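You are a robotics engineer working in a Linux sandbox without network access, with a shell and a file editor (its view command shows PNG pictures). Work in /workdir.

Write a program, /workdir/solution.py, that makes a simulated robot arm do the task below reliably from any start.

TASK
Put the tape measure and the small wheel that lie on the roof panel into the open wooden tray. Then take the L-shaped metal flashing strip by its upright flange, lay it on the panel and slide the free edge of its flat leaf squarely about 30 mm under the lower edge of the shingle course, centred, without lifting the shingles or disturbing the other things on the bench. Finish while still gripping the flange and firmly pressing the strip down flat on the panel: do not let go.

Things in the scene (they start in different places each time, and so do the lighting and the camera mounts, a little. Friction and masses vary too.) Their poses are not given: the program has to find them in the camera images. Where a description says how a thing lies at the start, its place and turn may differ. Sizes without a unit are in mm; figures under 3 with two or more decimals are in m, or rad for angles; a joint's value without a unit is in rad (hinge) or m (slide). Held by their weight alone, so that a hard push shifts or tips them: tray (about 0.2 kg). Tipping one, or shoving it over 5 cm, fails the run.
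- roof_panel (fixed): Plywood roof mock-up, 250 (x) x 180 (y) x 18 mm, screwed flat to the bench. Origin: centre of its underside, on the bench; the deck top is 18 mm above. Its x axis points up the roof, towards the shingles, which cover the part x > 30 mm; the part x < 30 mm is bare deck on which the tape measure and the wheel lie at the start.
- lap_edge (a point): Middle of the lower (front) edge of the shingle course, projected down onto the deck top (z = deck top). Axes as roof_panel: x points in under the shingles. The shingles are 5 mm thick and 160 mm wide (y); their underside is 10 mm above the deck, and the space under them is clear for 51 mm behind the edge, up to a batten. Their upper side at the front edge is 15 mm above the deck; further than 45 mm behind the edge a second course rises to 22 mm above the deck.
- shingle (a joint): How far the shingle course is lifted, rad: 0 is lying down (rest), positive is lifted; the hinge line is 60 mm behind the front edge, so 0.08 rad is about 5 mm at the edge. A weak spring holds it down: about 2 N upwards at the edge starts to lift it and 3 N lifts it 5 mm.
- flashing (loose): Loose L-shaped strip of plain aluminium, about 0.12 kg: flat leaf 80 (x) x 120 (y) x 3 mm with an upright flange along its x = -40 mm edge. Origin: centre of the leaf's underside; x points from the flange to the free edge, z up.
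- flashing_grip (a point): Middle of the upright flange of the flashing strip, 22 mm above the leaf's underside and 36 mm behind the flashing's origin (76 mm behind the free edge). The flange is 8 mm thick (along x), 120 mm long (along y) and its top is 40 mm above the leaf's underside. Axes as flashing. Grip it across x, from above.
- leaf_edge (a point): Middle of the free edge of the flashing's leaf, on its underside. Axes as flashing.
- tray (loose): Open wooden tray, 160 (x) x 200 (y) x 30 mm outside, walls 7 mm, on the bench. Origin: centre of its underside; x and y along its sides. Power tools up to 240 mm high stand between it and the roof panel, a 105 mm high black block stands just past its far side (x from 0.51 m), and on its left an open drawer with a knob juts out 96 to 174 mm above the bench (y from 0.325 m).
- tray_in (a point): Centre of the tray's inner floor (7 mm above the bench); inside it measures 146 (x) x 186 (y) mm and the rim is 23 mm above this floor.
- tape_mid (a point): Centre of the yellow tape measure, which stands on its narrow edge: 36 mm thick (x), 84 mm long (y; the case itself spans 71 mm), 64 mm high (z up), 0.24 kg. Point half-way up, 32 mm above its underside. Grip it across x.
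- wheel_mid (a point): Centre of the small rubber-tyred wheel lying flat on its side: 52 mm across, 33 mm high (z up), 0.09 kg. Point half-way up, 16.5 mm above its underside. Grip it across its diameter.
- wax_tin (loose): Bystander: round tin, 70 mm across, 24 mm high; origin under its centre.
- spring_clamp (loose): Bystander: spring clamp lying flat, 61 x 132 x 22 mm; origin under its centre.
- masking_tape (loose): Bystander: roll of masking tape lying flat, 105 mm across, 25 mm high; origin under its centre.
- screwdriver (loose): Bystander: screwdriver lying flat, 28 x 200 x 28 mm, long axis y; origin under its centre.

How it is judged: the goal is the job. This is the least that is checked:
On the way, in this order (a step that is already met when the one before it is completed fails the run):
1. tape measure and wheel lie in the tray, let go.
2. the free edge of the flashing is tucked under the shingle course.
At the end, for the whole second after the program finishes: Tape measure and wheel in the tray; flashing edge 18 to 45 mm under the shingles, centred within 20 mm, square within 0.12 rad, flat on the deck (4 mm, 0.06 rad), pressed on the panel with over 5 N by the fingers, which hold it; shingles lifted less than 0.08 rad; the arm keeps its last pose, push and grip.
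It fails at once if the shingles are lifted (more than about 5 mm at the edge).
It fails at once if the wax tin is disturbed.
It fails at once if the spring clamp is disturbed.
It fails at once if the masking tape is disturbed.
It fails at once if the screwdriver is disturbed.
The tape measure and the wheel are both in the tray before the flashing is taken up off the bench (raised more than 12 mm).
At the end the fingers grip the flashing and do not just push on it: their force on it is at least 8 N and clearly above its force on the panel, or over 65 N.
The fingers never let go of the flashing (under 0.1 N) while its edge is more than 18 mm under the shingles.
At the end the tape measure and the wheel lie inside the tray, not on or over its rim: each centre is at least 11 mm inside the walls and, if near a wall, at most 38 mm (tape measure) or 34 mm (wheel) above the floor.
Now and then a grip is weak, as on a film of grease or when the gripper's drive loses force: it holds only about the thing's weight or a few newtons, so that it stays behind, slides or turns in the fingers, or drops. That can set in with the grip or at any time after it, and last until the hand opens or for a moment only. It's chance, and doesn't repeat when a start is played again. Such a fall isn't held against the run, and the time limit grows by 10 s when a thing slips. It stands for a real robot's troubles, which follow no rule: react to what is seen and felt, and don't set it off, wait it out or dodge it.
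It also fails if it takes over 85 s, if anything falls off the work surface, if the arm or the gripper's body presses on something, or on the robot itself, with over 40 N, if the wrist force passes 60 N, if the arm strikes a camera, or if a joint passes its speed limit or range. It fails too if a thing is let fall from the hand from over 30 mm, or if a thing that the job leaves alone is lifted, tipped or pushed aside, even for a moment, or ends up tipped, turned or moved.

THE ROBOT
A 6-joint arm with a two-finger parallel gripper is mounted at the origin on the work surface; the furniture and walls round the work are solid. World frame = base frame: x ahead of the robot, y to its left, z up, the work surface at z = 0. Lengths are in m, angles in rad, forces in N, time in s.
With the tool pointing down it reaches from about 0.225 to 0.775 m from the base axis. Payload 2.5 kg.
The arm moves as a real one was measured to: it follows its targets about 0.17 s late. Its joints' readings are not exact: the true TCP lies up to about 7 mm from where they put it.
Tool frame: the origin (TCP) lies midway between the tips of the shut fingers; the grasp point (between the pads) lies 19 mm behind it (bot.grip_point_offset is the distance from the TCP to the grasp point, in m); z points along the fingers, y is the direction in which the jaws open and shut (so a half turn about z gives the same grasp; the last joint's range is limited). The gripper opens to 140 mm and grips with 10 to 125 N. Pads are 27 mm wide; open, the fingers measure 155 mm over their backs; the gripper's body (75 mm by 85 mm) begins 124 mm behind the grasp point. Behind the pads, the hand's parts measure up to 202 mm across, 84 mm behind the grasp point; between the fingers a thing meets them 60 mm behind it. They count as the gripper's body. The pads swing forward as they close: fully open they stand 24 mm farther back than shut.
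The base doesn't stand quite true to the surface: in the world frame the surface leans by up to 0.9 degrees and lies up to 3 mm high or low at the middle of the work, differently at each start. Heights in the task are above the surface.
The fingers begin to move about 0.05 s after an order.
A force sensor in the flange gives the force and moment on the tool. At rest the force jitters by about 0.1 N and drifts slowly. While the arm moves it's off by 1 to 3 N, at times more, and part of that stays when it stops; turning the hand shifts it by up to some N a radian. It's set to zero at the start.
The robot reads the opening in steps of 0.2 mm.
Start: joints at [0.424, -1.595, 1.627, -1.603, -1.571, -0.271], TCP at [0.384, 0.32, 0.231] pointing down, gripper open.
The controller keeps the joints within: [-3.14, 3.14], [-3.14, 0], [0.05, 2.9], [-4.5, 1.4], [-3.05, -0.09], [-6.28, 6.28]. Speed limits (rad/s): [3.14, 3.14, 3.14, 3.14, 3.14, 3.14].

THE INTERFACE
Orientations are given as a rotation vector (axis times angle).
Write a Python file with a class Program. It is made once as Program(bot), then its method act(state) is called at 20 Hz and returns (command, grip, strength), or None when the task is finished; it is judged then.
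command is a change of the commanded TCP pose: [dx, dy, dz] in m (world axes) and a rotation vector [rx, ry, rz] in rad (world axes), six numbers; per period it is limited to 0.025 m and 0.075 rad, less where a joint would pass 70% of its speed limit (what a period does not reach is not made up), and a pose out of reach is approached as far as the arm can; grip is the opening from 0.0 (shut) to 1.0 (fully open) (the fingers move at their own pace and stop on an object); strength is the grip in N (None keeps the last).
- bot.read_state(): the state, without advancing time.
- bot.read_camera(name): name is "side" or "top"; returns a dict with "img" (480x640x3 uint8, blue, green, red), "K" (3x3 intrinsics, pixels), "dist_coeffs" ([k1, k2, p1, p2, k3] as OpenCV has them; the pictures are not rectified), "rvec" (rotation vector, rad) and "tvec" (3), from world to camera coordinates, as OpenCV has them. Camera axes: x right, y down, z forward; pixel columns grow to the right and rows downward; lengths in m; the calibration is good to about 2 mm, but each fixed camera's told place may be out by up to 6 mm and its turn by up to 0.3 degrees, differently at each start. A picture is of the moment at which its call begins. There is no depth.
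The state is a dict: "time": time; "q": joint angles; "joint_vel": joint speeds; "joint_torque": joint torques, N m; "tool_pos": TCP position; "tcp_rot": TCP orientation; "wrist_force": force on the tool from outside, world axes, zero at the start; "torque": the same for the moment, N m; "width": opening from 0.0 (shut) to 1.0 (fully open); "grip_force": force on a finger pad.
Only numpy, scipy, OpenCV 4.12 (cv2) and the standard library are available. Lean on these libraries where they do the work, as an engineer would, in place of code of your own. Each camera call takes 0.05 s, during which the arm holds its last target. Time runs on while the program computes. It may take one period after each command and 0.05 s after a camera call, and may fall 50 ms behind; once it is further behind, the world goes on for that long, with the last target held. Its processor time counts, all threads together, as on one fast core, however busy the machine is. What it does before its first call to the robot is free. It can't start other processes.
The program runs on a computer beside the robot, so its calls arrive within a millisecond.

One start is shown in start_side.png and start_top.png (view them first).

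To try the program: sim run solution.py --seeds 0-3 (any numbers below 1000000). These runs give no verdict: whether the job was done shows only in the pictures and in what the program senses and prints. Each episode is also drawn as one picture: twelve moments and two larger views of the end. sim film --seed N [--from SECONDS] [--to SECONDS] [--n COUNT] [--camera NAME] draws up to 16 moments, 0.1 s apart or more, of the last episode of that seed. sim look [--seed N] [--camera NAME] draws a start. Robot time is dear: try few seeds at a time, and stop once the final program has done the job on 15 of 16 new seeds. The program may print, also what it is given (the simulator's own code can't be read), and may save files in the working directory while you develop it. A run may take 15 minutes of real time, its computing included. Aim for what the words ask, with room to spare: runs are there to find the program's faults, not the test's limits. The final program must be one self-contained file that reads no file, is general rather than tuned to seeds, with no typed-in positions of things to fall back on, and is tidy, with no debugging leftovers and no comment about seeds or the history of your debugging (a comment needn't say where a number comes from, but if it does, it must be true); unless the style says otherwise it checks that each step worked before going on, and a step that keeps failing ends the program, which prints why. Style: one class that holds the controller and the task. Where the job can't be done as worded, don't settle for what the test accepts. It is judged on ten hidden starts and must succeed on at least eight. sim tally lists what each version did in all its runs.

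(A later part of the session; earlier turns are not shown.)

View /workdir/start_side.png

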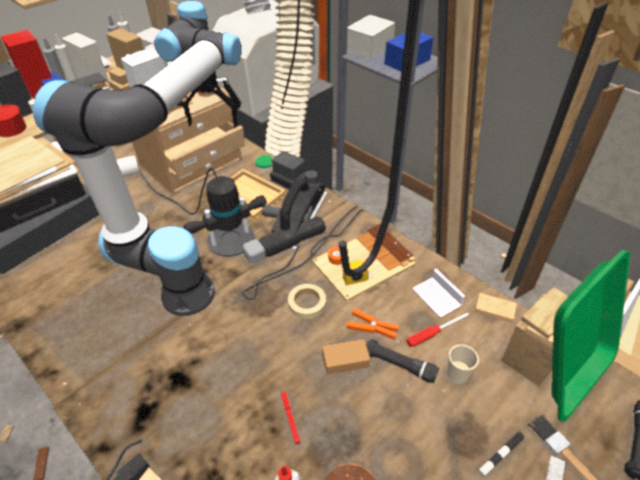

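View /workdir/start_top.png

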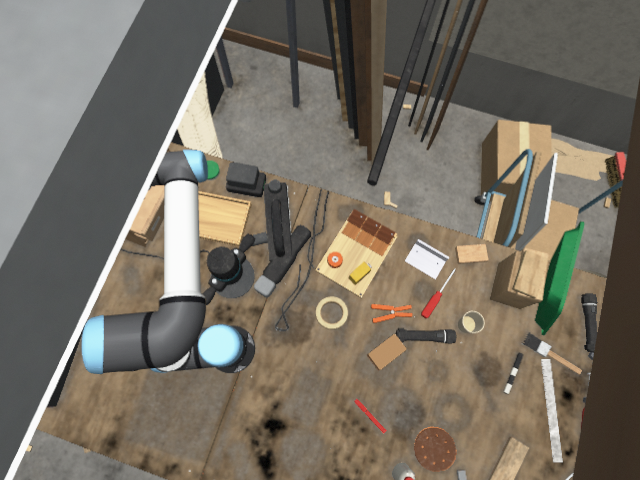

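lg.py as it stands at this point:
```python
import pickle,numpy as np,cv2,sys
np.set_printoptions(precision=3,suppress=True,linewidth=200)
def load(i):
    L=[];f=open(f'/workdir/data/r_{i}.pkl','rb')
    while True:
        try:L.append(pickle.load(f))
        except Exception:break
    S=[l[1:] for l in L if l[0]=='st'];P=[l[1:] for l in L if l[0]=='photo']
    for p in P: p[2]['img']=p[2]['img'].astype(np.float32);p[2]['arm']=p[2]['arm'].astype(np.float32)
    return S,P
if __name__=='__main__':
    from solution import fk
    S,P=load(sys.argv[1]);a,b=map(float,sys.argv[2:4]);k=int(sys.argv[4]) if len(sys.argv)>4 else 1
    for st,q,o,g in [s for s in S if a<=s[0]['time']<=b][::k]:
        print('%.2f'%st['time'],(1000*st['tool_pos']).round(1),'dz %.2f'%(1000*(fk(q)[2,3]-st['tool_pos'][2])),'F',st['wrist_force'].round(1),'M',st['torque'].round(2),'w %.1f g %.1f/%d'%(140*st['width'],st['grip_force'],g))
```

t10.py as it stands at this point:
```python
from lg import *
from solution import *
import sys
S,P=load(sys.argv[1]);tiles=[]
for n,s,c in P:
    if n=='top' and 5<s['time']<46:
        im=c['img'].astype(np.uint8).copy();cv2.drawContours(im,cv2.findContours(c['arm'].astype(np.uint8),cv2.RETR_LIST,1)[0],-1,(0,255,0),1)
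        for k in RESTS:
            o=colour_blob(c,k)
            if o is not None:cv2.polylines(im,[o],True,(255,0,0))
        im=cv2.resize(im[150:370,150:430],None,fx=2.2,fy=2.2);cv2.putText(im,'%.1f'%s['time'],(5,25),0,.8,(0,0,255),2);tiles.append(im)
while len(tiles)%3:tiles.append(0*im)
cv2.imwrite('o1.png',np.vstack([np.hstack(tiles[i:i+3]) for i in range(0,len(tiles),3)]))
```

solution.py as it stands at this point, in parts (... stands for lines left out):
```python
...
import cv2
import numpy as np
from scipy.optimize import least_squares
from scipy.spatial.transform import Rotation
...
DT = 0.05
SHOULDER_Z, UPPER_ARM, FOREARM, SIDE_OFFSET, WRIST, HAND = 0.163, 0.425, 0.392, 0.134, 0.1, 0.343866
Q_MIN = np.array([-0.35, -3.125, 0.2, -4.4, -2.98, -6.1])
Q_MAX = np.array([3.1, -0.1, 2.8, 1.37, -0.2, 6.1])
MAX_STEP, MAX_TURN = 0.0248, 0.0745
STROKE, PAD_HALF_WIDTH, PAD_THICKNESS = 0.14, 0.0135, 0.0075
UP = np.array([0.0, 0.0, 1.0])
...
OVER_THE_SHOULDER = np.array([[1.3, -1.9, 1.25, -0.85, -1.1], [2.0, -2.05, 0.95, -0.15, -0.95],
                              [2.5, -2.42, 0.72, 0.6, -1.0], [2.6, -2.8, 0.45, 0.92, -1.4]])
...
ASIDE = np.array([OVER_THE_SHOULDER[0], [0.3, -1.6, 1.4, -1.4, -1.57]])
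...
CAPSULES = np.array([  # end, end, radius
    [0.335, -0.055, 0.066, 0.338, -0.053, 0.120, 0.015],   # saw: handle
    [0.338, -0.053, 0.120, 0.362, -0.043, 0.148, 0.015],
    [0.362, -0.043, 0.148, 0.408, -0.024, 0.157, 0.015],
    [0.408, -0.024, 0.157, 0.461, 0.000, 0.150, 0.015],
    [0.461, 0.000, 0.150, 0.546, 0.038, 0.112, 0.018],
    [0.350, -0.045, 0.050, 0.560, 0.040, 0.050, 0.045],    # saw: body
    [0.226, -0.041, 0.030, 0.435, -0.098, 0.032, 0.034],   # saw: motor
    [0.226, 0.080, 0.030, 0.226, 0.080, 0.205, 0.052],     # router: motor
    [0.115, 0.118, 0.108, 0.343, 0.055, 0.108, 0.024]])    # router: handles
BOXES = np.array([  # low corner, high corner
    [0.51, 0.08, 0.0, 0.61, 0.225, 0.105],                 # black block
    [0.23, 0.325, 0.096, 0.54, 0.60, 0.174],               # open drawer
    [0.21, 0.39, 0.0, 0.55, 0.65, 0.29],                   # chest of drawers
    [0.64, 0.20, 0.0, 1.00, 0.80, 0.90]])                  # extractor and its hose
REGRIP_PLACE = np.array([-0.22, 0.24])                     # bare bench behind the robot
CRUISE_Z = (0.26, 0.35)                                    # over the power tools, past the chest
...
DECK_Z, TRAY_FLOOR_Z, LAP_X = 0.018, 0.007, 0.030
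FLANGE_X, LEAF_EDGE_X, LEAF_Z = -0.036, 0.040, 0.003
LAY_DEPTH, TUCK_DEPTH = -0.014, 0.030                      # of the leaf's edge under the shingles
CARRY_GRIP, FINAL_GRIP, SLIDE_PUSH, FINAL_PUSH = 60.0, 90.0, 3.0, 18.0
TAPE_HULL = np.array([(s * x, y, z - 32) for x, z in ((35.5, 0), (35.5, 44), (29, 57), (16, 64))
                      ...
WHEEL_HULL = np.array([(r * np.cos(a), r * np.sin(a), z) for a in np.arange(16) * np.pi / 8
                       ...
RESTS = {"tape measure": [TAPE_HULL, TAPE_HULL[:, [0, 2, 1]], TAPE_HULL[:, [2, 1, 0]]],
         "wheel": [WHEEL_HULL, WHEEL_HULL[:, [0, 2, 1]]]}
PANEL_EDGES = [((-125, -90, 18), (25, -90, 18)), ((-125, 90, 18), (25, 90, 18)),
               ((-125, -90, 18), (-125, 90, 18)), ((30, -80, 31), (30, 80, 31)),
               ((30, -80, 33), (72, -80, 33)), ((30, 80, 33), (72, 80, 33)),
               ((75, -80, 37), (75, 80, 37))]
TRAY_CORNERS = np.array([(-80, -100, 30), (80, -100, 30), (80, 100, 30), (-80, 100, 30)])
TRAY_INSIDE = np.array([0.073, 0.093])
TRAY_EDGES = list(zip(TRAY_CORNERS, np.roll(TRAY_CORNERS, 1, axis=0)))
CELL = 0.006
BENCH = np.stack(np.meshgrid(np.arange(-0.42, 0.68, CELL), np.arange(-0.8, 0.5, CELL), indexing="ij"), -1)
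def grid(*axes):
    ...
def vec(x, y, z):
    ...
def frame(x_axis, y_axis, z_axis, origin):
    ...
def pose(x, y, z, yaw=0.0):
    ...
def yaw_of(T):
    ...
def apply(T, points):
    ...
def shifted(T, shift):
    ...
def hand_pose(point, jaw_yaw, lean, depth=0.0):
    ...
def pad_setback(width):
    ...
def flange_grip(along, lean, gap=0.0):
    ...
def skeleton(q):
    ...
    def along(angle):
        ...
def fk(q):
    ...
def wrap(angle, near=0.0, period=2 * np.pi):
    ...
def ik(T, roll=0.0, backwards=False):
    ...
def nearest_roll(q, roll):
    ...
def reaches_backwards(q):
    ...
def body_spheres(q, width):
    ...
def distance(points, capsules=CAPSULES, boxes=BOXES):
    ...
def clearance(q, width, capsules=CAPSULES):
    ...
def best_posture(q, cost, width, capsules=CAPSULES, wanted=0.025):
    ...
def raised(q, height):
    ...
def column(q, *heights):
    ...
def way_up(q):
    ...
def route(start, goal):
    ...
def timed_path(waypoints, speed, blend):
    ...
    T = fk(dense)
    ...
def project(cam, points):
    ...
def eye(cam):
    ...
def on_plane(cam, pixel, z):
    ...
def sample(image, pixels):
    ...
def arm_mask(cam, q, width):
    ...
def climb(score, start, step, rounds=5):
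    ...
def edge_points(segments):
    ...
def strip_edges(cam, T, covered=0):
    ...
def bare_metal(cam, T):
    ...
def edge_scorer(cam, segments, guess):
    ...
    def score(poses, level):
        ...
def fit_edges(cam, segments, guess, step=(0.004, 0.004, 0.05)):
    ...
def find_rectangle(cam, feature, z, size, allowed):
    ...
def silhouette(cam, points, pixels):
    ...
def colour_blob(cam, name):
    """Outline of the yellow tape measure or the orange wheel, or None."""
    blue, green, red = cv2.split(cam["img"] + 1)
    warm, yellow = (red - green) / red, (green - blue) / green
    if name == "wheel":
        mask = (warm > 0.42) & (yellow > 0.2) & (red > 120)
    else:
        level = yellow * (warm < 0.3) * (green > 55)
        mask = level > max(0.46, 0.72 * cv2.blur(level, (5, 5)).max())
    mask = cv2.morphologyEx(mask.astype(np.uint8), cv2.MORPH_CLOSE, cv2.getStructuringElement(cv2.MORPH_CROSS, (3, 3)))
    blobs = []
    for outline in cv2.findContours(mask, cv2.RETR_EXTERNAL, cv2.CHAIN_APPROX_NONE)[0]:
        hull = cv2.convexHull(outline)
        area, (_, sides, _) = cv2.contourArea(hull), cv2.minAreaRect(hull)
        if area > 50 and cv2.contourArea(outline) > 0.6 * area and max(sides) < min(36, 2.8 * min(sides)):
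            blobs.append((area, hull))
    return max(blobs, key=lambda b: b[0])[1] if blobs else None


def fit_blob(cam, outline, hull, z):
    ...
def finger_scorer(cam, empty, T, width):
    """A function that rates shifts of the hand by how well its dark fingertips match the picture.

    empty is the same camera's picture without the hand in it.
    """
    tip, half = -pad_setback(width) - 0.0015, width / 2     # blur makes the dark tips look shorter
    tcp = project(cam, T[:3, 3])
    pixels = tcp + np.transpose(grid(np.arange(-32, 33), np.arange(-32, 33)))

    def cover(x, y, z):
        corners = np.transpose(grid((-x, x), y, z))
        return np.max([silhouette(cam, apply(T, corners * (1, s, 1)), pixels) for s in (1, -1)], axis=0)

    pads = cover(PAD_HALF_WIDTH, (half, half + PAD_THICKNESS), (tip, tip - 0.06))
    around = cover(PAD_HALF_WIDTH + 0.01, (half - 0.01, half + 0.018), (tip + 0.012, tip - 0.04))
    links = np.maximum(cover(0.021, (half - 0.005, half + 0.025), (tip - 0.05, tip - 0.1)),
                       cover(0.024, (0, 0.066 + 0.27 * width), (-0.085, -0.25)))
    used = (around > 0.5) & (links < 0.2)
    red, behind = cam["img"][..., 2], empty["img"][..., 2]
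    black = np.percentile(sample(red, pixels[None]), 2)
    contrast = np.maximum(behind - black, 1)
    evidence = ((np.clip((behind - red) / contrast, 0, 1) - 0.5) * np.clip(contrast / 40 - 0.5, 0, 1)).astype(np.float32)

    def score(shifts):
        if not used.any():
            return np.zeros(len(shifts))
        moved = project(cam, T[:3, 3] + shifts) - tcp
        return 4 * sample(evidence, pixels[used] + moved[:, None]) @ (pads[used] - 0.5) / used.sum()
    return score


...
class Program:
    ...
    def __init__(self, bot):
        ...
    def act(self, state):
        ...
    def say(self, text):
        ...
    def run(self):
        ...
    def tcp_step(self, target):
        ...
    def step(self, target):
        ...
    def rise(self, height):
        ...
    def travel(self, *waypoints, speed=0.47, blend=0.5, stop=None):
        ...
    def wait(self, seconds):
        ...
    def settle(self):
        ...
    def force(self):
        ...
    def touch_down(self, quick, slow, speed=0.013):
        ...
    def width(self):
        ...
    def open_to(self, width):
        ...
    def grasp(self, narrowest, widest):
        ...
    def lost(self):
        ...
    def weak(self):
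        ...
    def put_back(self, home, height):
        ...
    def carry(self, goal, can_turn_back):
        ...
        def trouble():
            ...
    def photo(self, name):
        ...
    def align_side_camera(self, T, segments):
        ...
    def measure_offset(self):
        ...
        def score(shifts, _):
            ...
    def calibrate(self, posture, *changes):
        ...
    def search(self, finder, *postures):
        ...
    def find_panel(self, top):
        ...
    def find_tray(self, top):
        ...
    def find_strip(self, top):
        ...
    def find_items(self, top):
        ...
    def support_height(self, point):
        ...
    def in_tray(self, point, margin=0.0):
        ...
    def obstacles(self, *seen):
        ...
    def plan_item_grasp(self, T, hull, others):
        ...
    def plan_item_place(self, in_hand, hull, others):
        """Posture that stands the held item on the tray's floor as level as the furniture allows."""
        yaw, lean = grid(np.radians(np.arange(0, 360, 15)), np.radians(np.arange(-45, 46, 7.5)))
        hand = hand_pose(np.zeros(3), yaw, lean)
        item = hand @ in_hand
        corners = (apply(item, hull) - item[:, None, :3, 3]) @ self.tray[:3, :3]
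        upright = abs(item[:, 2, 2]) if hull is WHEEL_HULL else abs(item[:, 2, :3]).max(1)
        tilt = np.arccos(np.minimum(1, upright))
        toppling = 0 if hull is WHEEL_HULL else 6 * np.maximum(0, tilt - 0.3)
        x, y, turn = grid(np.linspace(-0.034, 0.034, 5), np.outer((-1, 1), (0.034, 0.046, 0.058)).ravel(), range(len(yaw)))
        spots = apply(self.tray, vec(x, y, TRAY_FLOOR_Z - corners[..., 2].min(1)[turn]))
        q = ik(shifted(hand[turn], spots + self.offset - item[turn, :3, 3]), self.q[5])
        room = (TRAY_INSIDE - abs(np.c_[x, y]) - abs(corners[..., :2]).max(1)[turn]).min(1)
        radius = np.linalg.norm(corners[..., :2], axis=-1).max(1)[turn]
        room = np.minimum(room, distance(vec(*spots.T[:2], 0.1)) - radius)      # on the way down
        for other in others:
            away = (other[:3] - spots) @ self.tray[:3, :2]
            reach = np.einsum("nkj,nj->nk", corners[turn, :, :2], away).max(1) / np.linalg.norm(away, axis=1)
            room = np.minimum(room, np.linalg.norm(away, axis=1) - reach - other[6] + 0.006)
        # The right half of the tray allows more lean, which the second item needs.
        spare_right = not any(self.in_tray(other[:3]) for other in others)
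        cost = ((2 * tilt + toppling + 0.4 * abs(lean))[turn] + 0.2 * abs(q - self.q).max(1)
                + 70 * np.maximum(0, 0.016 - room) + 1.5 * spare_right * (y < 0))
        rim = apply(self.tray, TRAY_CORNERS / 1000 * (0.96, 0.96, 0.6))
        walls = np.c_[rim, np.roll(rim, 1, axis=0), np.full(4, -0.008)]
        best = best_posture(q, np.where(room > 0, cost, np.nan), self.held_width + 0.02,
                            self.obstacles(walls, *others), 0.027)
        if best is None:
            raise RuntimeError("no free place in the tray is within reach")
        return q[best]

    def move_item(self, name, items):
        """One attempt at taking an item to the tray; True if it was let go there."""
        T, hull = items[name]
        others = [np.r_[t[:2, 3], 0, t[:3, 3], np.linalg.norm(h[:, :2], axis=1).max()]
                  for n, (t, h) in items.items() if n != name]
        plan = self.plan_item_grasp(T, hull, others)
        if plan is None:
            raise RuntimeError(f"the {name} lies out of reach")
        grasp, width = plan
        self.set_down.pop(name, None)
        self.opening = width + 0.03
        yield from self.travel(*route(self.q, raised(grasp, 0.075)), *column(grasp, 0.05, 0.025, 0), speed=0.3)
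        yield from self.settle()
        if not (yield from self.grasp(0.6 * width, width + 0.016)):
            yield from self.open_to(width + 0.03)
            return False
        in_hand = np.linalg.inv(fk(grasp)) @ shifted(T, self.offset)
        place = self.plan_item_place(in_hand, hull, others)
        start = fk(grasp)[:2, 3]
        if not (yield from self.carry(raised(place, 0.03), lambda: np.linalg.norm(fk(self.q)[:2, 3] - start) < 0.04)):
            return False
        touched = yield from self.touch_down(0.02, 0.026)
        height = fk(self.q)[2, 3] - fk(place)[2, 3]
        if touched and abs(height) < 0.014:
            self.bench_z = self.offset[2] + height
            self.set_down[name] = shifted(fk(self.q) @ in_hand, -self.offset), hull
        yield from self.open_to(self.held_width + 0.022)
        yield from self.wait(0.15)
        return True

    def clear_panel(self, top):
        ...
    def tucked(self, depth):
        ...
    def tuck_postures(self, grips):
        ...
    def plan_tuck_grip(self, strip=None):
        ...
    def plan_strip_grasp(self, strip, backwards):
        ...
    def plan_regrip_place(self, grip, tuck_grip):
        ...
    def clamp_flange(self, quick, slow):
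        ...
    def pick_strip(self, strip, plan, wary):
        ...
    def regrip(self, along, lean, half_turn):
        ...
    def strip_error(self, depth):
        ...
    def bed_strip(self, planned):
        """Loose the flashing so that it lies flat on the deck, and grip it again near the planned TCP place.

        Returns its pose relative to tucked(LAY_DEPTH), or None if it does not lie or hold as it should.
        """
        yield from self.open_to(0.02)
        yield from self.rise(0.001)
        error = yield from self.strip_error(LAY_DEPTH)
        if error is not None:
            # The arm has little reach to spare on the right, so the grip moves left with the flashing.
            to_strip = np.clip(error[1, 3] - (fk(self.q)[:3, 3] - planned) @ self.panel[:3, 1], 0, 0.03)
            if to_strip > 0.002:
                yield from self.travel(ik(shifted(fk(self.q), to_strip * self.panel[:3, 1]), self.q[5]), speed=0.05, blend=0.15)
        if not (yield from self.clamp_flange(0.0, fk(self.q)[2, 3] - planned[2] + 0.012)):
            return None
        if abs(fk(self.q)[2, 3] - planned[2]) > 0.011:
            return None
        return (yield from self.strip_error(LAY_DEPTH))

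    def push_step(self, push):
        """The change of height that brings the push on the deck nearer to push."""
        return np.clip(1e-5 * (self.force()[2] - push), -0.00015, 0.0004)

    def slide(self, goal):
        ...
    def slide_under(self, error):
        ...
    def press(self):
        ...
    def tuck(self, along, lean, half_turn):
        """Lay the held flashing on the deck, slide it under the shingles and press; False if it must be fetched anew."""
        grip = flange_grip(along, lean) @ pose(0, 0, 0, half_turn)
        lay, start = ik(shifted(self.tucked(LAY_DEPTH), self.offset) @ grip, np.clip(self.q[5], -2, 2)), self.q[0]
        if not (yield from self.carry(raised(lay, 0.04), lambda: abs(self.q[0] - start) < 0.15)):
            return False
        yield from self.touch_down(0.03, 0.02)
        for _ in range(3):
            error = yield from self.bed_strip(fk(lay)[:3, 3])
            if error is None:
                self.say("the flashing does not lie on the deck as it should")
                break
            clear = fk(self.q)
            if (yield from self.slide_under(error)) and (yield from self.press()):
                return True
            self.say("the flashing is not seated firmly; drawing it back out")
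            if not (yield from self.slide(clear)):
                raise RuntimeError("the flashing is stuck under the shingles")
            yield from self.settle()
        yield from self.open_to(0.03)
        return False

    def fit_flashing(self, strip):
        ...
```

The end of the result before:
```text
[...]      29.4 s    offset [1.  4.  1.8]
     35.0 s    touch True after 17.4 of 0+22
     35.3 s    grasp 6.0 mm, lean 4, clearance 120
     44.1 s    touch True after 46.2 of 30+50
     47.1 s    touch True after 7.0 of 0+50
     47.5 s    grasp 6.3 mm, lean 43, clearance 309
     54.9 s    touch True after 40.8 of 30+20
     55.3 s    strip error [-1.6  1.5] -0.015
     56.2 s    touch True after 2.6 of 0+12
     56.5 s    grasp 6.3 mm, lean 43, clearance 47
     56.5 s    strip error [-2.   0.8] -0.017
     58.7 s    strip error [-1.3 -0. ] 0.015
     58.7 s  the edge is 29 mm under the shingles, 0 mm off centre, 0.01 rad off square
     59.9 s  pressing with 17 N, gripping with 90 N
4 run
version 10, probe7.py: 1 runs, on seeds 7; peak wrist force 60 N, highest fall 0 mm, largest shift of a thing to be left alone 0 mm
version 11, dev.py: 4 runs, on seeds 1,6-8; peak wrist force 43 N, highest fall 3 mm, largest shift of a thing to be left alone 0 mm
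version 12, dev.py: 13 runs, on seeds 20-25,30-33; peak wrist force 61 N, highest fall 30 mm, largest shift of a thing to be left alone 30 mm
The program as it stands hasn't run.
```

```bash
cd /workdir && cat > inj.py <<'E'
exec(open('/workdir/dev.py').read())
_Dev=Program
class Program(_Dev):
    # self-made faults, to exercise the recovery code
    def __init__(s,bot):
        _Dev.__init__(s,bot);s._k=0;s._mode=None;s._plan=eval(open('/workdir/plan.txt').read())
    def carry(s,goal,ctb):
        s._mode=s._plan.get(s._k);s._k+=1;s._t=s.state['time'];s._z=s.state['tool_pos'][2];s._w=s.held_width;s._n=0
        return (yield from _Dev.carry(s,goal,ctb))
    def act(s,st):
        r=_Dev.act(s,st)
        if r is None or s._mode is None:return r
        c,g,f=r
        if g>0:s._mode=None
        elif s._mode=='weak' and st['time']>s._t+.1:f=10
        elif s._mode=='drop' and (s._n or st['tool_pos'][2]>s._z+.004):
            s._n+=1
            if s._n<12:g=(s._w+.02)/STROKE
        return c,g,f
E
echo "{0:'weak',1:'drop',3:'weak',4:'weak'}" > plan.txt; sim run inj.py --seeds 34 | grep -v drawn
```

```text
seed 34: stopped at 10.82 s: the force at the wrist passed 60 N (10.82 s, 0.43 s of it while the program computed)
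  peaks (forces smoothed over 0.04 s; joint_speed as a share of its limit): {'wrist_N': 62.4, 'joint_speed': 0.36}
  printed:
    log 514399870
      2.9 s    offset [6.5 8.  1.5]
      4.8 s    grasp 68.1 mm, lean 37, clearance 32
      5.2 s  the grip went weak; putting the thing back
      5.4 s  the thing slipped out of the fingers
      9.8 s    grasp 69.6 mm, lean 28, clearance 16
     10.2 s  the grip went weak; putting the thing back
1 run
```

```bash
cd /workdir && python3 lg.py 514399870 4.6 6.2 1; python3 lg.py 514399870 8.8 11 1; sim film --seed 34 --from 4.5 --to 10.8 --n 16 --camera top
```

```text
4.63 [ 398.  -213.6   37.2] dz -0.04 F [-0.2 -2.3  0.6] M [ 1.08 -0.33  0.04] w 91.1 g 0.0/60
4.68 [ 398.  -213.6   37.1] dz -0.02 F [-0.5 -1.9  0.9] M [ 1.08 -0.34  0.03] w 78.7 g 0.0/60
4.73 [ 398.2 -213.9   37.6] dz -0.46 F [-1.8 -3.6 16.5] M [-1.46  0.94 -0.38] w 68.1 g 60.4/60
4.78 [ 398.4 -214.    37.8] dz -0.66 F [-0.9 -1.6  7.8] M [-0.12  0.03 -0.07] w 68.1 g 59.2/60
4.83 [ 398.4 -213.9   37.8] dz -0.13 F [-0.8 -1.3  7.6] M [-0.09 -0.   -0.04] w 68.1 g 59.2/60
4.88 [ 398.4 -214.    37.8] dz 2.00 F [-0.8 -1.7  7.5] M [-0.08 -0.03 -0.05] w 68.1 g 59.2/60
4.93 [ 398.4 -213.9   37.8] dz 6.24 F [ 0.3 -2.9  4.6] M [ 0.1  -0.41  0.18] w 68.1 g 59.0/60
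4.98 [ 398.2 -213.7   38. ] dz 11.92 F [ 0.1 -2.1 -1.3] M [ 1.33 -0.53  0.08] w 67.9 g 59.2/60
5.03 [ 397.9 -213.4   39. ] dz 17.41 F [-0.3 -1.6 -2.8] M [ 1.65 -0.49  0.01] w 67.9 g 58.9/60
5.08 [ 397.8 -213.4   41.6] dz 21.24 F [-0.4 -1.5 -2.5] M [ 1.62 -0.51  0.03] w 67.9 g 58.9/60
5.13 [ 397.9 -213.4   45.6] dz 23.68 F [-0.4 -2.1 -2.3] M [ 1.58 -0.51  0.03] w 67.9 g 58.9/60
5.18 [ 398.  -213.4   50.6] dz 24.57 F [ 0.1 -1.9 -2.2] M [ 1.55 -0.51  0.03] w 67.9 g 58.9/60
5.23 [ 398.2 -213.7   56.5] dz 17.97 F [-6.3 -1.9  0.8] M [ 1.05  0.96 -0.98] w 67.7 g 13.4/60
5.28 [ 398.3 -213.7   62.4] dz 10.07 F [-1.4 -1.6  1.2] M [ 0.98 -0.05 -0.18] w 65.5 g 10.1/60
5.33 [ 398.6 -213.9   67.5] dz 2.28 F [ 0.3 -1.3  1.1] M [ 1.07 -0.34  0.02] w 52.0 g 0.0/60
5.38 [ 398.6 -213.8   70.2] dz -0.46 F [-0.2 -1.6  1.5] M [ 0.99 -0.32  0.03] w 32.0 g 0.0/60
5.43 [ 398.5 -213.7   71.1] dz -1.27 F [-0.1 -2.   1.2] M [ 1.03 -0.32  0.04] w 11.6 g 0.0/60
5.48 [ 398.4 -213.7   70.8] dz -0.99 F [ 0.1 -2.1  0.7] M [ 1.08 -0.33  0.03] w 21.5 g 0.0/60
5.53 [ 398.2 -213.6   70.4] dz -0.62 F [ 0.  -2.1  0.8] M [ 1.08 -0.34  0.02] w 34.0 g 0.0/60
5.58 [ 398.1 -213.6   70.1] dz -0.33 F [-0.4 -1.8  0.9] M [ 1.09 -0.33  0.03] w 46.5 g 0.0/60
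5.63 [ 398.1 -213.6   70. ] dz -0.20 F [-0.2 -1.9  0.4] M [ 1.07 -0.33  0.02] w 59.0 g 0.0/60
5.68 [ 398.1 -213.6   69.9] dz -0.10 F [-0.  -2.   0.9] M [ 1.08 -0.33  0.04] w 71.5 g 0.0/60
5.73 [ 398.1 -213.6   69.8] dz -0.05 F [-0.2 -2.   0.8] M [ 1.08 -0.33  0.04] w 84.0 g 0.0/60
5.78 [ 398.1 -213.6   69.8] dz 0.30 F [-0.2 -1.8  0.8] M [ 1.07 -0.34  0.03] w 89.8 g 0.0/60
5.83 [ 398.1 -213.6   69.8] dz 1.84 F [ 0.3 -1.9  0.5] M [ 1.09 -0.34  0.03] w 90.1 g 0.0/60
5.88 [ 398.1 -213.6   69.8] dz 5.66 F [-0.1 -2.   0.8] M [ 1.09 -0.34  0.03] w 90.1 g 0.0/60
5.93 [ 398.1 -213.6   70.2] dz 12.58 F [-0.4 -1.6  0.5] M [ 1.1  -0.35  0.03] w 90.1 g 0.0/60
5.98 [ 398.1 -213.6   71.3] dz 22.75 F [-0.5 -2.  -0.4] M [ 1.15 -0.35  0.03] w 90.1 g 0.0/60
6.03 [ 398.3 -213.6   73.9] dz 35.51 F [-0.1 -1.8 -0.9] M [ 1.19 -0.36  0.02] w 90.1 g 0.0/60
6.08 [ 398.6 -213.7   78.9] dz 49.50 F [-0.5 -1.8 -1.4] M [ 1.21 -0.37  0.03] w 90.1 g 0.0/60
6.13 [ 399.2 -213.9   86.8] dz 62.98 F [-0.1 -1.1 -1.6] M [ 1.23 -0.38  0.01] w 90.1 g 0.0/60
6.18 [ 400.1 -214.2   98.1] dz 74.18 F [-0.5 -1.2 -1.4] M [ 1.23 -0.37  0.03] w 90.1 g 0.0/60
8.83 [ 402.9 -170.5  116.5] dz -56.40 F [-0.9 -0.7  1. ] M [ 0.78 -0.41  0.03] w 101.1 g 0.0/60
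8.88 [ 402.8 -170.4  102.1] dz -51.82 F [-0.8 -1.2  0.7] M [ 0.79 -0.43  0.02] w 101.1 g 0.0/60
8.93 [ 402.5 -170.3   88.1] dz -45.15 F [-0.5 -1.2  0.3] M [ 0.8  -0.44  0.02] w 101.1 g 0.0/60
8.98 [ 402.2 -170.2   75.2] dz -36.91 F [-0.3 -1.3 -0. ] M [ 0.82 -0.45  0.04] w 101.1 g 0.0/60
9.03 [ 401.7 -170.    63.9] dz -28.07 F [-0.6 -2.2 -0.1] M [ 0.83 -0.44  0.03] w 101.1 g 0.0/60
9.08 [ 401.3 -169.9   54.5] dz -19.69 F [-1.3 -1.5 -0.8] M [ 0.85 -0.46  0.02] w 101.1 g 0.0/60
9.13 [ 400.9 -169.7   47.4] dz -12.74 F [-0.4 -1.1 -0.5] M [ 0.85 -0.45  0.02] w 101.1 g 0.0/60
9.18 [ 400.6 -169.6   42.3] dz -7.68 F [-0.8 -0.7 -0.6] M [ 0.84 -0.43  0.01] w 101.1 g 0.0/60
9.23 [ 400.4 -169.6   39. ] dz -4.40 F [-0.7 -0.6  0.2] M [ 0.82 -0.43  0.02] w 101.1 g 0.0/60
9.28 [ 400.4 -169.6   37.2] dz -2.51 F [-0.3 -1.   0.7] M [ 0.79 -0.44  0.02] w 101.1 g 0.0/60
9.33 [ 400.4 -169.6   36. ] dz -1.37 F [-0.8 -1.1  0.3] M [ 0.79 -0.42  0.02] w 101.1 g 0.0/60
9.38 [ 400.3 -169.6   35.4] dz -0.74 F [-0.7 -1.1  0.3] M [ 0.78 -0.41  0.04] w 101.1 g 0.0/60
9.43 [ 400.4 -169.6   35.1] dz -0.41 F [-0.6 -1.6  0.5] M [ 0.76 -0.42  0.02] w 101.1 g 0.0/60
9.48 [ 400.4 -169.6   34.9] dz -0.21 F [-0.4 -1.5  0.7] M [ 0.79 -0.41  0.02] w 101.1 g 0.0/60
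9.53 [ 400.4 -169.6   34.8] dz -0.10 F [ 0.  -1.5  0.5] M [ 0.78 -0.42  0.03] w 101.1 g 0.0/60
9.58 [ 400.4 -169.6   34.7] dz -0.07 F [-0.3 -1.2  1. ] M [ 0.78 -0.42  0.02] w 101.1 g 0.0/60
9.63 [ 400.4 -169.6   34.7] dz -0.03 F [-0.4 -2.   0.5] M [ 0.77 -0.42  0.03] w 91.1 g 0.0/60
9.68 [ 400.4 -169.6   34.7] dz -0.02 F [-0.3 -1.4  0.8] M [ 0.78 -0.42  0.03] w 78.7 g 0.0/60
9.73 [ 400.7 -170.1   35.3] dz -0.64 F [ 0.  -1.2 14.5] M [-0.69  0.29 -0.04] w 69.6 g 59.5/60
9.78 [ 400.8 -170.1   35.4] dz -0.79 F [-2.  -0.1 11.7] M [-0.4   0.66 -0.28] w 69.6 g 59.6/60
9.83 [ 400.8 -170.1   35.4] dz -0.25 F [-2.2  0.1 11.7] M [-0.39  0.62 -0.28] w 69.6 g 59.6/60
9.88 [ 400.8 -170.1   35.4] dz 1.87 F [-1.9 -0.1 11.4] M [-0.37  0.59 -0.26] w 69.6 g 59.6/60
9.93 [ 400.8 -170.    35.5] dz 6.10 F [-1.2 -1.   8.3] M [-0.26  0.15 -0.07] w 69.4 g 60.0/60
9.98 [ 400.7 -169.9   35.8] dz 11.73 F [ 0.2 -1.9 -0.2] M [ 0.69 -0.66  0.1 ] w 69.4 g 61.1/60
10.03 [ 400.3 -169.5   36.6] dz 17.26 F [-0.4 -0.7 -3.1] M [ 1.19 -0.62 -0.  ] w 69.3 g 61.4/60
10.08 [ 400.2 -169.4   39.2] dz 21.15 F [-0.  -1.  -2.8] M [ 1.16 -0.63  0.01] w 69.3 g 61.4/60
10.13 [ 400.2 -169.4   43.2] dz 23.60 F [-0.6 -0.6 -2.7] M [ 1.15 -0.63  0.03] w 69.3 g 61.4/60
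10.18 [ 400.3 -169.5   48.2] dz 24.48 F [-0.6 -0.6 -3.2] M [ 1.11 -0.64  0.02] w 69.3 g 61.4/60
10.23 [ 400.5 -169.6   53.9] dz 18.13 F [-0.4 -0.9  0.5] M [ 0.76 -0.43  0.02] w 79.3 g 0.0/60
10.28 [ 400.7 -169.7   59.9] dz 10.13 F [-0.4 -0.9  0.8] M [ 0.74 -0.4   0.02] w 88.9 g 0.0/60
10.33 [ 400.8 -169.7   64.8] dz 2.46 F [-0.5 -1.2  1.3] M [ 0.69 -0.39  0.03] w 89.6 g 0.0/60
10.38 [ 400.9 -169.8   67.7] dz -2.40 F [-0.5 -1.1  1.2] M [ 0.69 -0.39  0.03] w 89.6 g 0.0/60
10.43 [ 400.9 -169.7   68.5] dz -3.87 F [-0.2 -1.3  0.9] M [ 0.72 -0.39  0.02] w 89.6 g 0.0/60
10.48 [ 400.7 -169.7   68. ] dz -3.33 F [-0.3 -1.4  0.3] M [ 0.75 -0.41  0.03] w 89.6 g 0.0/60
10.53 [ 400.6 -169.6   66.9] dz -2.26 F [-0.4 -1.2 -0.1] M [ 0.78 -0.41  0.02] w 89.6 g 0.0/60
10.58 [ 400.4 -169.6   66. ] dz -1.34 F [-0.4 -1.3  0.3] M [ 0.78 -0.42  0.01] w 89.6 g 0.0/60
10.63 [ 400.4 -169.6   65.4] dz -0.75 F [-0.4 -1.1  0.5] M [ 0.79 -0.42  0.01] w 89.6 g 0.0/60
10.68 [ 400.4 -169.5   65. ] dz -0.39 F [-0.5 -0.6  1.2] M [ 0.87 -0.36 -0.03] w 89.6 g 0.3/60
10.73 [ 400.4 -169.5   64.9] dz -0.22 F [-0.3 -0.6  1. ] M [ 0.89 -0.37 -0.04] w 89.6 g 0.2/60
10.78 [ 400.1 -169.6   65.1] dz -0.45 F [-15.6  17.7  48.2] M [ 1.02  9.19 -3.54] w 80.2 g 22.6/60
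picture: /workdir/pics/part_5_34.png
```

```bash
cd /workdir && python3 t10.py 514399870 && python3 - <<'E'
import cv2
a=cv2.imread('/workdir/o1.png');cv2.imwrite('/workdir/o1.png',cv2.resize(a[:,:616],None,fx=1.6,fy=1.6))
E
sim tally | tail -3
```

View /workdir/o1.png

```text
version 12, dev.py: 13 runs, on seeds 20-25,30-33; peak wrist force 61 N, highest fall 30 mm, largest shift of a thing to be left alone 30 mm
version 13, inj.py: 1 runs, on seeds 34; peak wrist force 62 N, highest fall 8 mm, largest shift of a thing to be left alone 0 mm
The program as it stands hasn't run.
```

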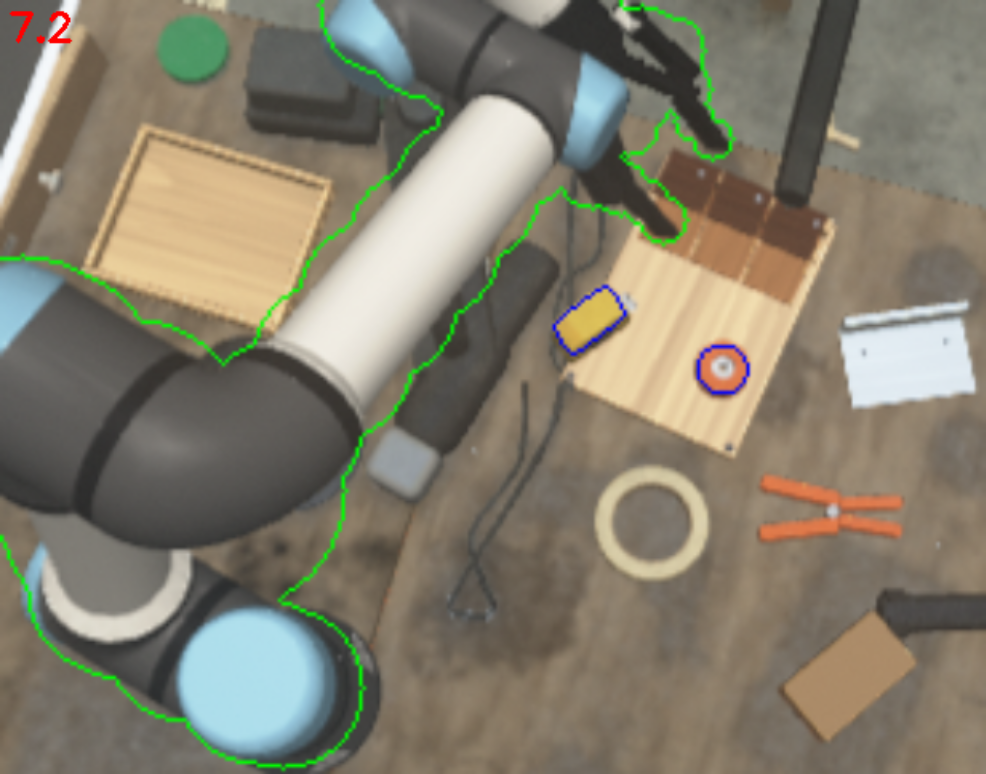

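```bash
cd /workdir && sim film --seed 34 --from 4.9 --to 6.4 --n 16 --camera side
```

```text
picture: /workdir/pics/part_6_34.png
```

View /workdir/pics/part_6_34.png

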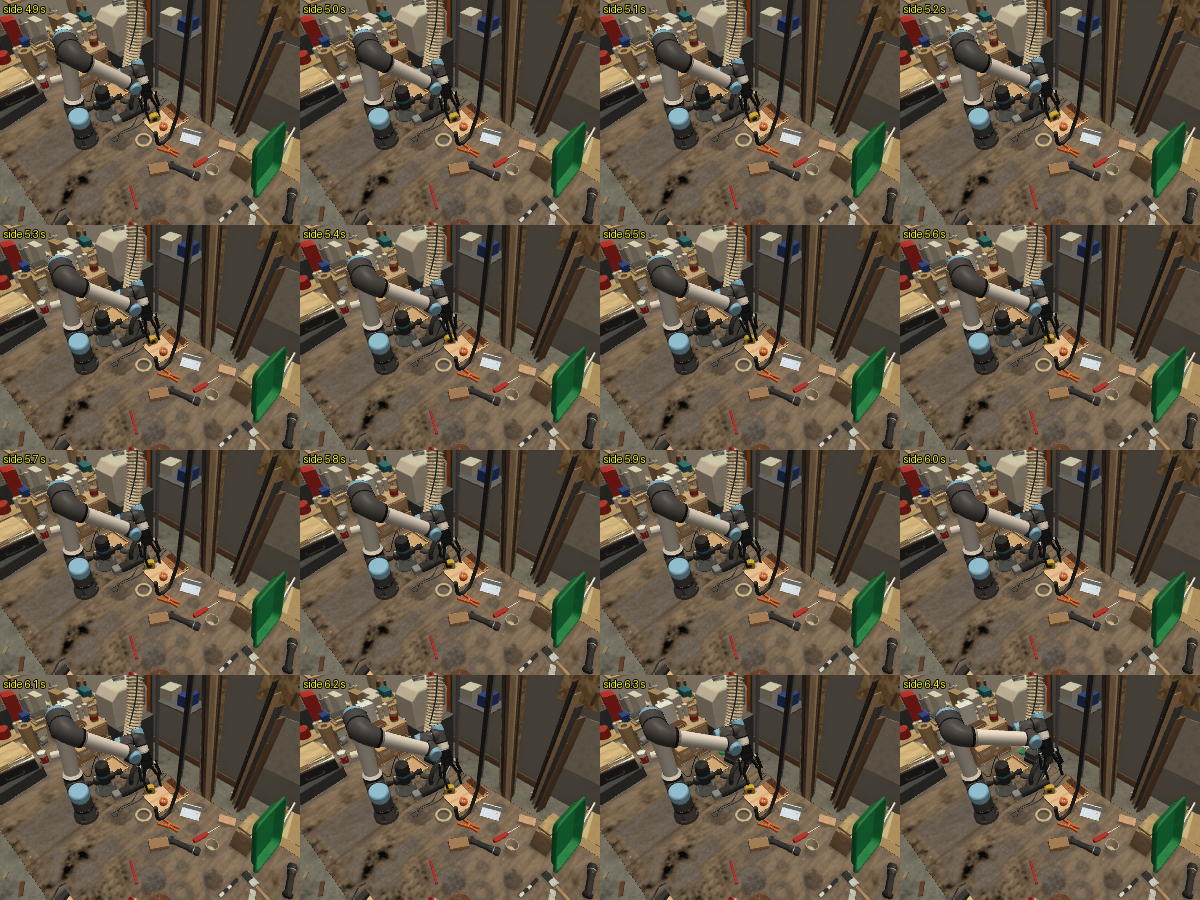

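```bash
cd /workdir && cat lg.py; cat > t11.py <<'E'
from lg import *
import glob,os
for f in sorted(glob.glob('data/r_*'),key=os.path.getmtime):
    S,P=load(f[7:-4]);last=-9;t0=0
    for i in range(3,len(S)-12):
        st,q,op,strength=S[i][-4:]
        if op>0:t0=st['time']
        if op==0 and st['grip_force']<30 and abs(st['width']-S[i-2][-4]['width'])<.015 and st['time']-t0>.2 and S[i-3][-2]==0:
            if st['time']-last>1.: print(f[7:-4],'t %.1f since %.1f'%(st['time'],st['time']-t0),[(round(140*s[-4]['width'],1),round(s[-4]['grip_force'],1)) for s in S[i-1:i+12:2]])
            last=st['time']
E
python3 t11.py
```

```text
import pickle,numpy as np,cv2,sys
np.set_printoptions(precision=3,suppress=True,linewidth=200)
def load(i):
    L=[];f=open(f'/workdir/data/r_{i}.pkl','rb')
    while True:
        try:L.append(pickle.load(f))
        except Exception:break
    S=[l[1:] for l in L if l[0]=='st'];P=[l[1:] for l in L if l[0]=='photo']
    for p in P: p[2]['img']=p[2]['img'].astype(np.float32);p[2]['arm']=p[2]['arm'].astype(np.float32)
    return S,P
if __name__=='__main__':
    from solution import fk
    S,P=load(sys.argv[1]);a,b=map(float,sys.argv[2:4]);k=int(sys.argv[4]) if len(sys.argv)>4 else 1
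    for st,q,o,g in [s for s in S if a<=s[0]['time']<=b][::k]:
        print('%.2f'%st['time'],(1000*st['tool_pos']).round(1),'dz %.2f'%(1000*(fk(q)[2,3]-st['tool_pos'][2])),'F',st['wrist_force'].round(1),'M',st['torque'].round(2),'w %.1f g %.1f/%d'%(140*st['width'],st['grip_force'],g))
681086005 t 31.1 since 0.5 [(5.3, 61.8), (7.7, 5.1), (7.9, 3.9), (7.9, 2.0), (0.0, 0.0), (0.0, 0.0), (0.0, 0.0)]
8833773 t 15.8 since 0.5 [(47.9, 38.7), (49.6, 11.8), (45.7, 65.6), (45.7, 65.6), (45.7, 65.6), (45.7, 65.6), (45.7, 65.6)]
654629220 t 48.3 since 0.4 [(6.2, 60.9), (7.5, 14.6), (7.5, 14.3), (7.5, 14.3), (7.5, 14.3), (7.5, 14.3), (7.5, 14.3)]
830569326 t 15.3 since 0.7 [(50.4, 2.6), (50.4, 1.8), (50.4, 1.6), (50.4, 1.6), (50.3, 2.0), (50.1, 2.0), (50.1, 2.0)]
697819618 t 5.3 since 0.6 [(68.9, 10.7), (68.9, 2.7), (68.1, 7.0), (67.9, 8.4), (67.9, 8.5), (67.9, 8.5), (67.9, 8.5)]
369578235 t 47.1 since 0.5 [(7.0, 34.0), (7.4, 23.6), (7.4, 23.1), (7.4, 22.9), (7.4, 22.8), (7.4, 22.8), (7.4, 22.8)]
885120813 t 36.1 since 1.6 [(7.0, 31.9), (7.0, 27.9), (7.0, 27.8), (7.0, 27.8), (7.0, 27.8), (7.0, 27.8), (7.0, 27.8)]
885120813 t 50.8 since 4.2 [(6.0, 60.7), (7.7, 7.7), (5.8, 63.1), (5.8, 63.1), (5.8, 63.1), (5.8, 63.1), (5.8, 63.1)]
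885222639 t 23.7 since 0.6 [(49.8, 11.8), (49.9, 7.7), (49.9, 5.5), (49.8, 7.2), (49.8, 8.1), (49.6, 8.1), (49.6, 8.1)]
817369626 t 34.4 since 0.5 [(6.7, 39.7), (7.0, 28.5), (7.0, 28.3), (7.2, 28.3), (7.2, 28.3), (7.2, 28.3), (7.2, 28.3)]
817369626 t 55.1 since 0.5 [(7.0, 41.8), (7.7, 12.6), (7.7, 12.2), (7.7, 12.1), (7.7, 12.0), (7.7, 11.9), (7.7, 11.9)]
514399870 t 5.2 since 0.8 [(67.9, 58.9), (65.5, 10.1), (32.0, 0.0), (21.5, 0.0), (46.5, 0.0), (71.5, 0.0), (89.8, 0.0)]
```

```bash
cd /workdir && python3 - <<'E'
s=open('inj.py').read()
s=s[:s.index("    def act")]+'''    def act(s,st):
        r=_Dev.act(s,{**st,'width':0.,'grip_force':0.} if s._mode=='drop' and s._n>2 else st)
        if r is None or s._mode is None:return r
        c,g,f=r
        if g>0:s._mode=None
        elif s._mode=='weak':f=22
        elif s._mode=='drop' and (s._n or st['tool_pos'][2]>s._z+.004):
            s._n+=1;g=(s._w+.015)/STROKE
        return c,g,f
'''
open('inj.py','w').write(s)
E
echo "{0:'weak',1:'drop',3:'weak',4:'weak'}" > plan.txt; sim run inj.py --seeds 34 | grep -v drawn;  echo "{2:'drop',4:'drop'}" > plan.txt; sim run inj.py --seeds 35 | grep -v drawn; sim tally | tail -2
```

```text
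seed 34: ran (66.26 s, 0.61 s of it while the program computed)
  peaks (forces smoothed over 0.04 s; joint_speed as a share of its limit): {'wrist_N': 22.42, 'joint_speed': 0.47}
  printed:
    log 310610126
      2.9 s    offset [6.5 8.  1.5]
      4.8 s    grasp 68.1 mm, lean 37, clearance 32
     10.8 s    touch True after 30.7 of 20+26
     16.0 s    grasp 47.7 mm, lean 59, clearance 22
     16.3 s  the grip went weak; putting the thing back
     16.4 s  the thing slipped out of the fingers
     19.9 s    grasp 47.7 mm, lean 59, clearance 22
     20.1 s  the grip went weak; putting the thing back
     21.1 s    touch False after 7.1 of 0+7
     21.6 s    grasp 46.9 mm, lean 59, clearance 22
     26.3 s    touch True after 22.4 of 20+26
     29.2 s  the tape measure and the wheel are in the tray
     33.7 s    offset [ 3.5  8.  -2.5]
     39.3 s    touch True after 15.7 of 0+22
     39.6 s    grasp 6.0 mm, lean 7, clearance 129
     49.3 s    touch True after 59.8 of 30+50
     52.1 s    touch True after 6.2 of 0+50
     52.4 s    grasp 6.3 mm, lean 41, clearance 254
     59.7 s    touch True after 39.7 of 30+20
     60.1 s    strip error [-0.  4.] -0.006
     61.3 s    touch True after 1.8 of 0+13
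     61.6 s    grasp 6.3 mm, lean 41, clearance 18
     61.6 s    strip error [-0.5  5. ] -0.017
     63.8 s    strip error [-1.6  0.7] -0.010
     63.8 s  the edge is 28 mm under the shingles, 1 mm off centre, 0.01 rad off square
     65.0 s  pressing with 17 N, gripping with 91 N
1 run
seed 35: ran (78.78 s, 1.02 s of it while the program computed)
  peaks (forces smoothed over 0.04 s; joint_speed as a share of its limit): {'wrist_N': 19.74, 'joint_speed': 0.52}
  printed:
    log 133608070
      3.0 s    offset [4.2 0.2 4.2]
      5.1 s    grasp 65.7 mm, lean 46, clearance 22
     11.8 s    touch True after 29.0 of 20+26
     16.8 s    grasp 46.5 mm, lean 75, clearance 30
     21.9 s    touch True after 26.8 of 20+26
     24.9 s  the tape measure and the wheel are in the tray
     29.3 s    offset [ 2.   2.  -0.2]
     34.6 s    touch True after 16.2 of 0+22
     34.9 s    grasp 6.0 mm, lean 4, clearance 133
     35.2 s  the grip went weak; putting the thing back
     35.3 s  the thing slipped out of the fingers
     42.4 s    touch True after 56.2 of 40+22
     42.7 s    grasp 6.0 mm, lean 4, clearance 132
     52.0 s    touch True after 54.6 of 30+50
     55.0 s    touch True after 6.2 of 0+50
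     55.4 s    grasp 6.0 mm, lean 47, clearance 233
     55.8 s  the grip went weak; putting the thing back
     55.8 s  the thing slipped out of the fingers
     64.7 s    touch True after 51.3 of 40+36
     65.2 s    grasp 5.8 mm, lean 47, clearance 218
     72.6 s    touch True after 40.0 of 30+20
     73.0 s    strip error [-0.7 -0.6] -0.032
     73.7 s    touch True after 1.3 of 0+13
     74.0 s    grasp 5.6 mm, lean 47, clearance 11
     74.1 s    strip error [-1.3  0.3] -0.017
     76.3 s    strip error [-1.  -2.1] 0.034
     76.3 s  the edge is 29 mm under the shingles, 2 mm off centre, 0.03 rad off square
     77.5 s  pressing with 16 N, gripping with 90 N
1 run
version 14, inj.py: 2 runs, on seeds 34-35; peak wrist force 22 N, highest fall 4 mm, largest shift of a thing to be left alone 0 mm
The program as it stands hasn't run.
```

```bash
cd /workdir && python3 lg.py 310610126 4.7 5.6 3; python3 -m pyflakes solution.py 2>&1 | head; awk 'length>116{print FILENAME":"FNR": "length}' solution.py; python3 - <<'E'
import re,ast
s=open('/workdir/solution.py').read()
t=ast.parse(s)
names=[n.name for n in ast.walk(t) if isinstance(n,ast.FunctionDef)]+[n.id for a in t.body if isinstance(a,ast.Assign) for x in a.targets for n in ast.walk(x) if isinstance(n,ast.Name)]
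print([n for n in names if len(re.findall(r'\b'+n+r'\b',s))<2])
E
grep -n -i -E "seed|debug|todo" solution.py
```

```text
4.72 [ 398.4 -214.    37.8] dz -0.66 F [-0.9 -1.3  7.9] M [-0.12  0.03 -0.06] w 68.1 g 59.3/60
4.88 [ 398.4 -213.9   37.8] dz 6.24 F [ 0.3 -3.   4.5] M [ 0.1  -0.42  0.18] w 68.1 g 59.0/60
5.03 [ 397.8 -213.4   41.6] dz 21.24 F [-0.3 -2.1 -2.9] M [ 1.61 -0.51  0.03] w 68.1 g 58.0/60
5.17 [ 398.1 -213.5   56.2] dz 23.21 F [ 0.4 -1.8 -2.2] M [ 1.53 -0.49  0.03] w 68.1 g 58.0/60
5.33 [ 398.3 -213.5   72.8] dz 9.67 F [-0.1 -2.1 -0.8] M [ 1.43 -0.47  0.02] w 68.1 g 58.0/60
5.47 [ 398.1 -213.5   80.6] dz 14.71 F [ 0.2 -2.1 -2. ] M [ 1.52 -0.5   0.02] w 68.1 g 58.0/60
solution.py:421: 119
solution.py:467: 121
solution.py:812: 123
solution.py:853: 118
solution.py:1013: 128
solution.py:1073: 121
['__init__', 'act']
```

```bash
cd /workdir && python3 - <<'E'
s=open('solution.py').read()
def rep(a,b):
    global s
    assert s.count(a)==1,a
    s=s.replace(a,b)
rep('''    mask = cv2.morphologyEx(mask.astype(np.uint8), cv2.MORPH_CLOSE, cv2.getStructuringElement(cv2.MORPH_CROSS, (3, 3)))
''','''    cross = cv2.getStructuringElement(cv2.MORPH_CROSS, (3, 3))
    mask = cv2.morphologyEx(mask.astype(np.uint8), cv2.MORPH_CLOSE, cross)
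''')
rep('''    evidence = ((np.clip((behind - red) / contrast, 0, 1) - 0.5) * np.clip(contrast / 40 - 0.5, 0, 1)).astype(np.float32)
''','''    darkened = np.clip((behind - red) / contrast, 0, 1)
    evidence = np.float32((darkened - 0.5) * np.clip(contrast / 40 - 0.5, 0, 1))
''')
rep('''        x, y, turn = grid(np.linspace(-0.034, 0.034, 5), np.outer((-1, 1), (0.034, 0.046, 0.058)).ravel(), range(len(yaw)))
''','''        x, y, turn = grid(np.linspace(-0.034, 0.034, 5), np.outer((-1, 1), (0.034, 0.046, 0.058)).ravel(),
                          range(len(yaw)))
''')
rep('''        if not (yield from self.carry(raised(place, 0.03), lambda: np.linalg.norm(fk(self.q)[:2, 3] - start) < 0.04)):
''','''        if not (yield from self.carry(raised(place, 0.03),
                                      lambda: np.linalg.norm(fk(self.q)[:2, 3] - start) < 0.04)):
''')
rep('''                yield from self.travel(ik(shifted(fk(self.q), to_strip * self.panel[:3, 1]), self.q[5]), speed=0.05, blend=0.15)
''','''                beside = ik(shifted(fk(self.q), to_strip * self.panel[:3, 1]), self.q[5])
                yield from self.travel(beside, speed=0.05, blend=0.15)
''')
rep('''"""Lay the held flashing on the deck, slide it under the shingles and press; False if it must be fetched anew."""''','''"""Lay the flashing on the deck, slide it under the shingles and press; False to fetch it anew."""''')
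rep('''        """The change of height that brings the push on the deck nearer to push."""''','''        """The change of height that brings the force on the deck nearer to push."""''')
open('solution.py','w').write(s)
E
awk 'length>116{print FNR": "length}' solution.py; sim run solution.py --seeds 100-103; sim tally | tail -2
```

```text
seed 100: ran (59.92 s, 0.67 s of it while the program computed)
  peaks (forces smoothed over 0.04 s; joint_speed as a share of its limit): {'wrist_N': 17.75, 'joint_speed': 0.51}
  printed:
     24.8 s  the tape measure and the wheel are in the tray
     57.5 s  the edge is 29 mm under the shingles, 1 mm off centre, 0.01 rad off square
     58.6 s  pressing with 17 N, gripping with 90 N
seed 101: ran (63.83 s, 0.63 s of it while the program computed)
  peaks (forces smoothed over 0.04 s; joint_speed as a share of its limit): {'wrist_N': 17.4, 'joint_speed': 0.52}
  printed:
     26.1 s  the tape measure and the wheel are in the tray
     61.1 s  the edge is 26 mm under the shingles, 1 mm off centre, 0.01 rad off square
     62.5 s  pressing with 17 N, gripping with 90 N
seed 102: ran (61.18 s, 0.57 s of it while the program computed)
  peaks (forces smoothed over 0.04 s; joint_speed as a share of its limit): {'wrist_N': 17.82, 'joint_speed': 0.53}
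  printed:
     24.2 s  the tape measure and the wheel are in the tray
     58.8 s  the edge is 29 mm under the shingles, 3 mm off centre, 0.02 rad off square
     59.9 s  pressing with 17 N, gripping with 90 N
seed 103: ran (61.48 s, 0.83 s of it while the program computed)
  peaks (forces smoothed over 0.04 s; joint_speed as a share of its limit): {'wrist_N': 23.49, 'joint_speed': 0.47}
  printed:
     25.2 s  the tape measure and the wheel are in the tray
     58.9 s  the edge is 29 mm under the shingles, 0 mm off centre, 0.05 rad off square
     60.2 s  pressing with 17 N, gripping with 91 N
seed 100 drawn, picture: /workdir/pics/film_62_100.png
seed 101 drawn, picture: /workdir/pics/film_62_101.png
seed 102 drawn, picture: /workdir/pics/film_62_102.png
seed 103 drawn, picture: /workdir/pics/film_62_103.png
4 run
version 14, inj.py: 2 runs, on seeds 34-35; peak wrist force 22 N, highest fall 4 mm, largest shift of a thing to be left alone 0 mm
version 15, solution.py as it stands: 4 runs, on seeds 100-103; peak wrist force 24 N, highest fall 3 mm, largest shift of a thing to be left alone 0 mm
```

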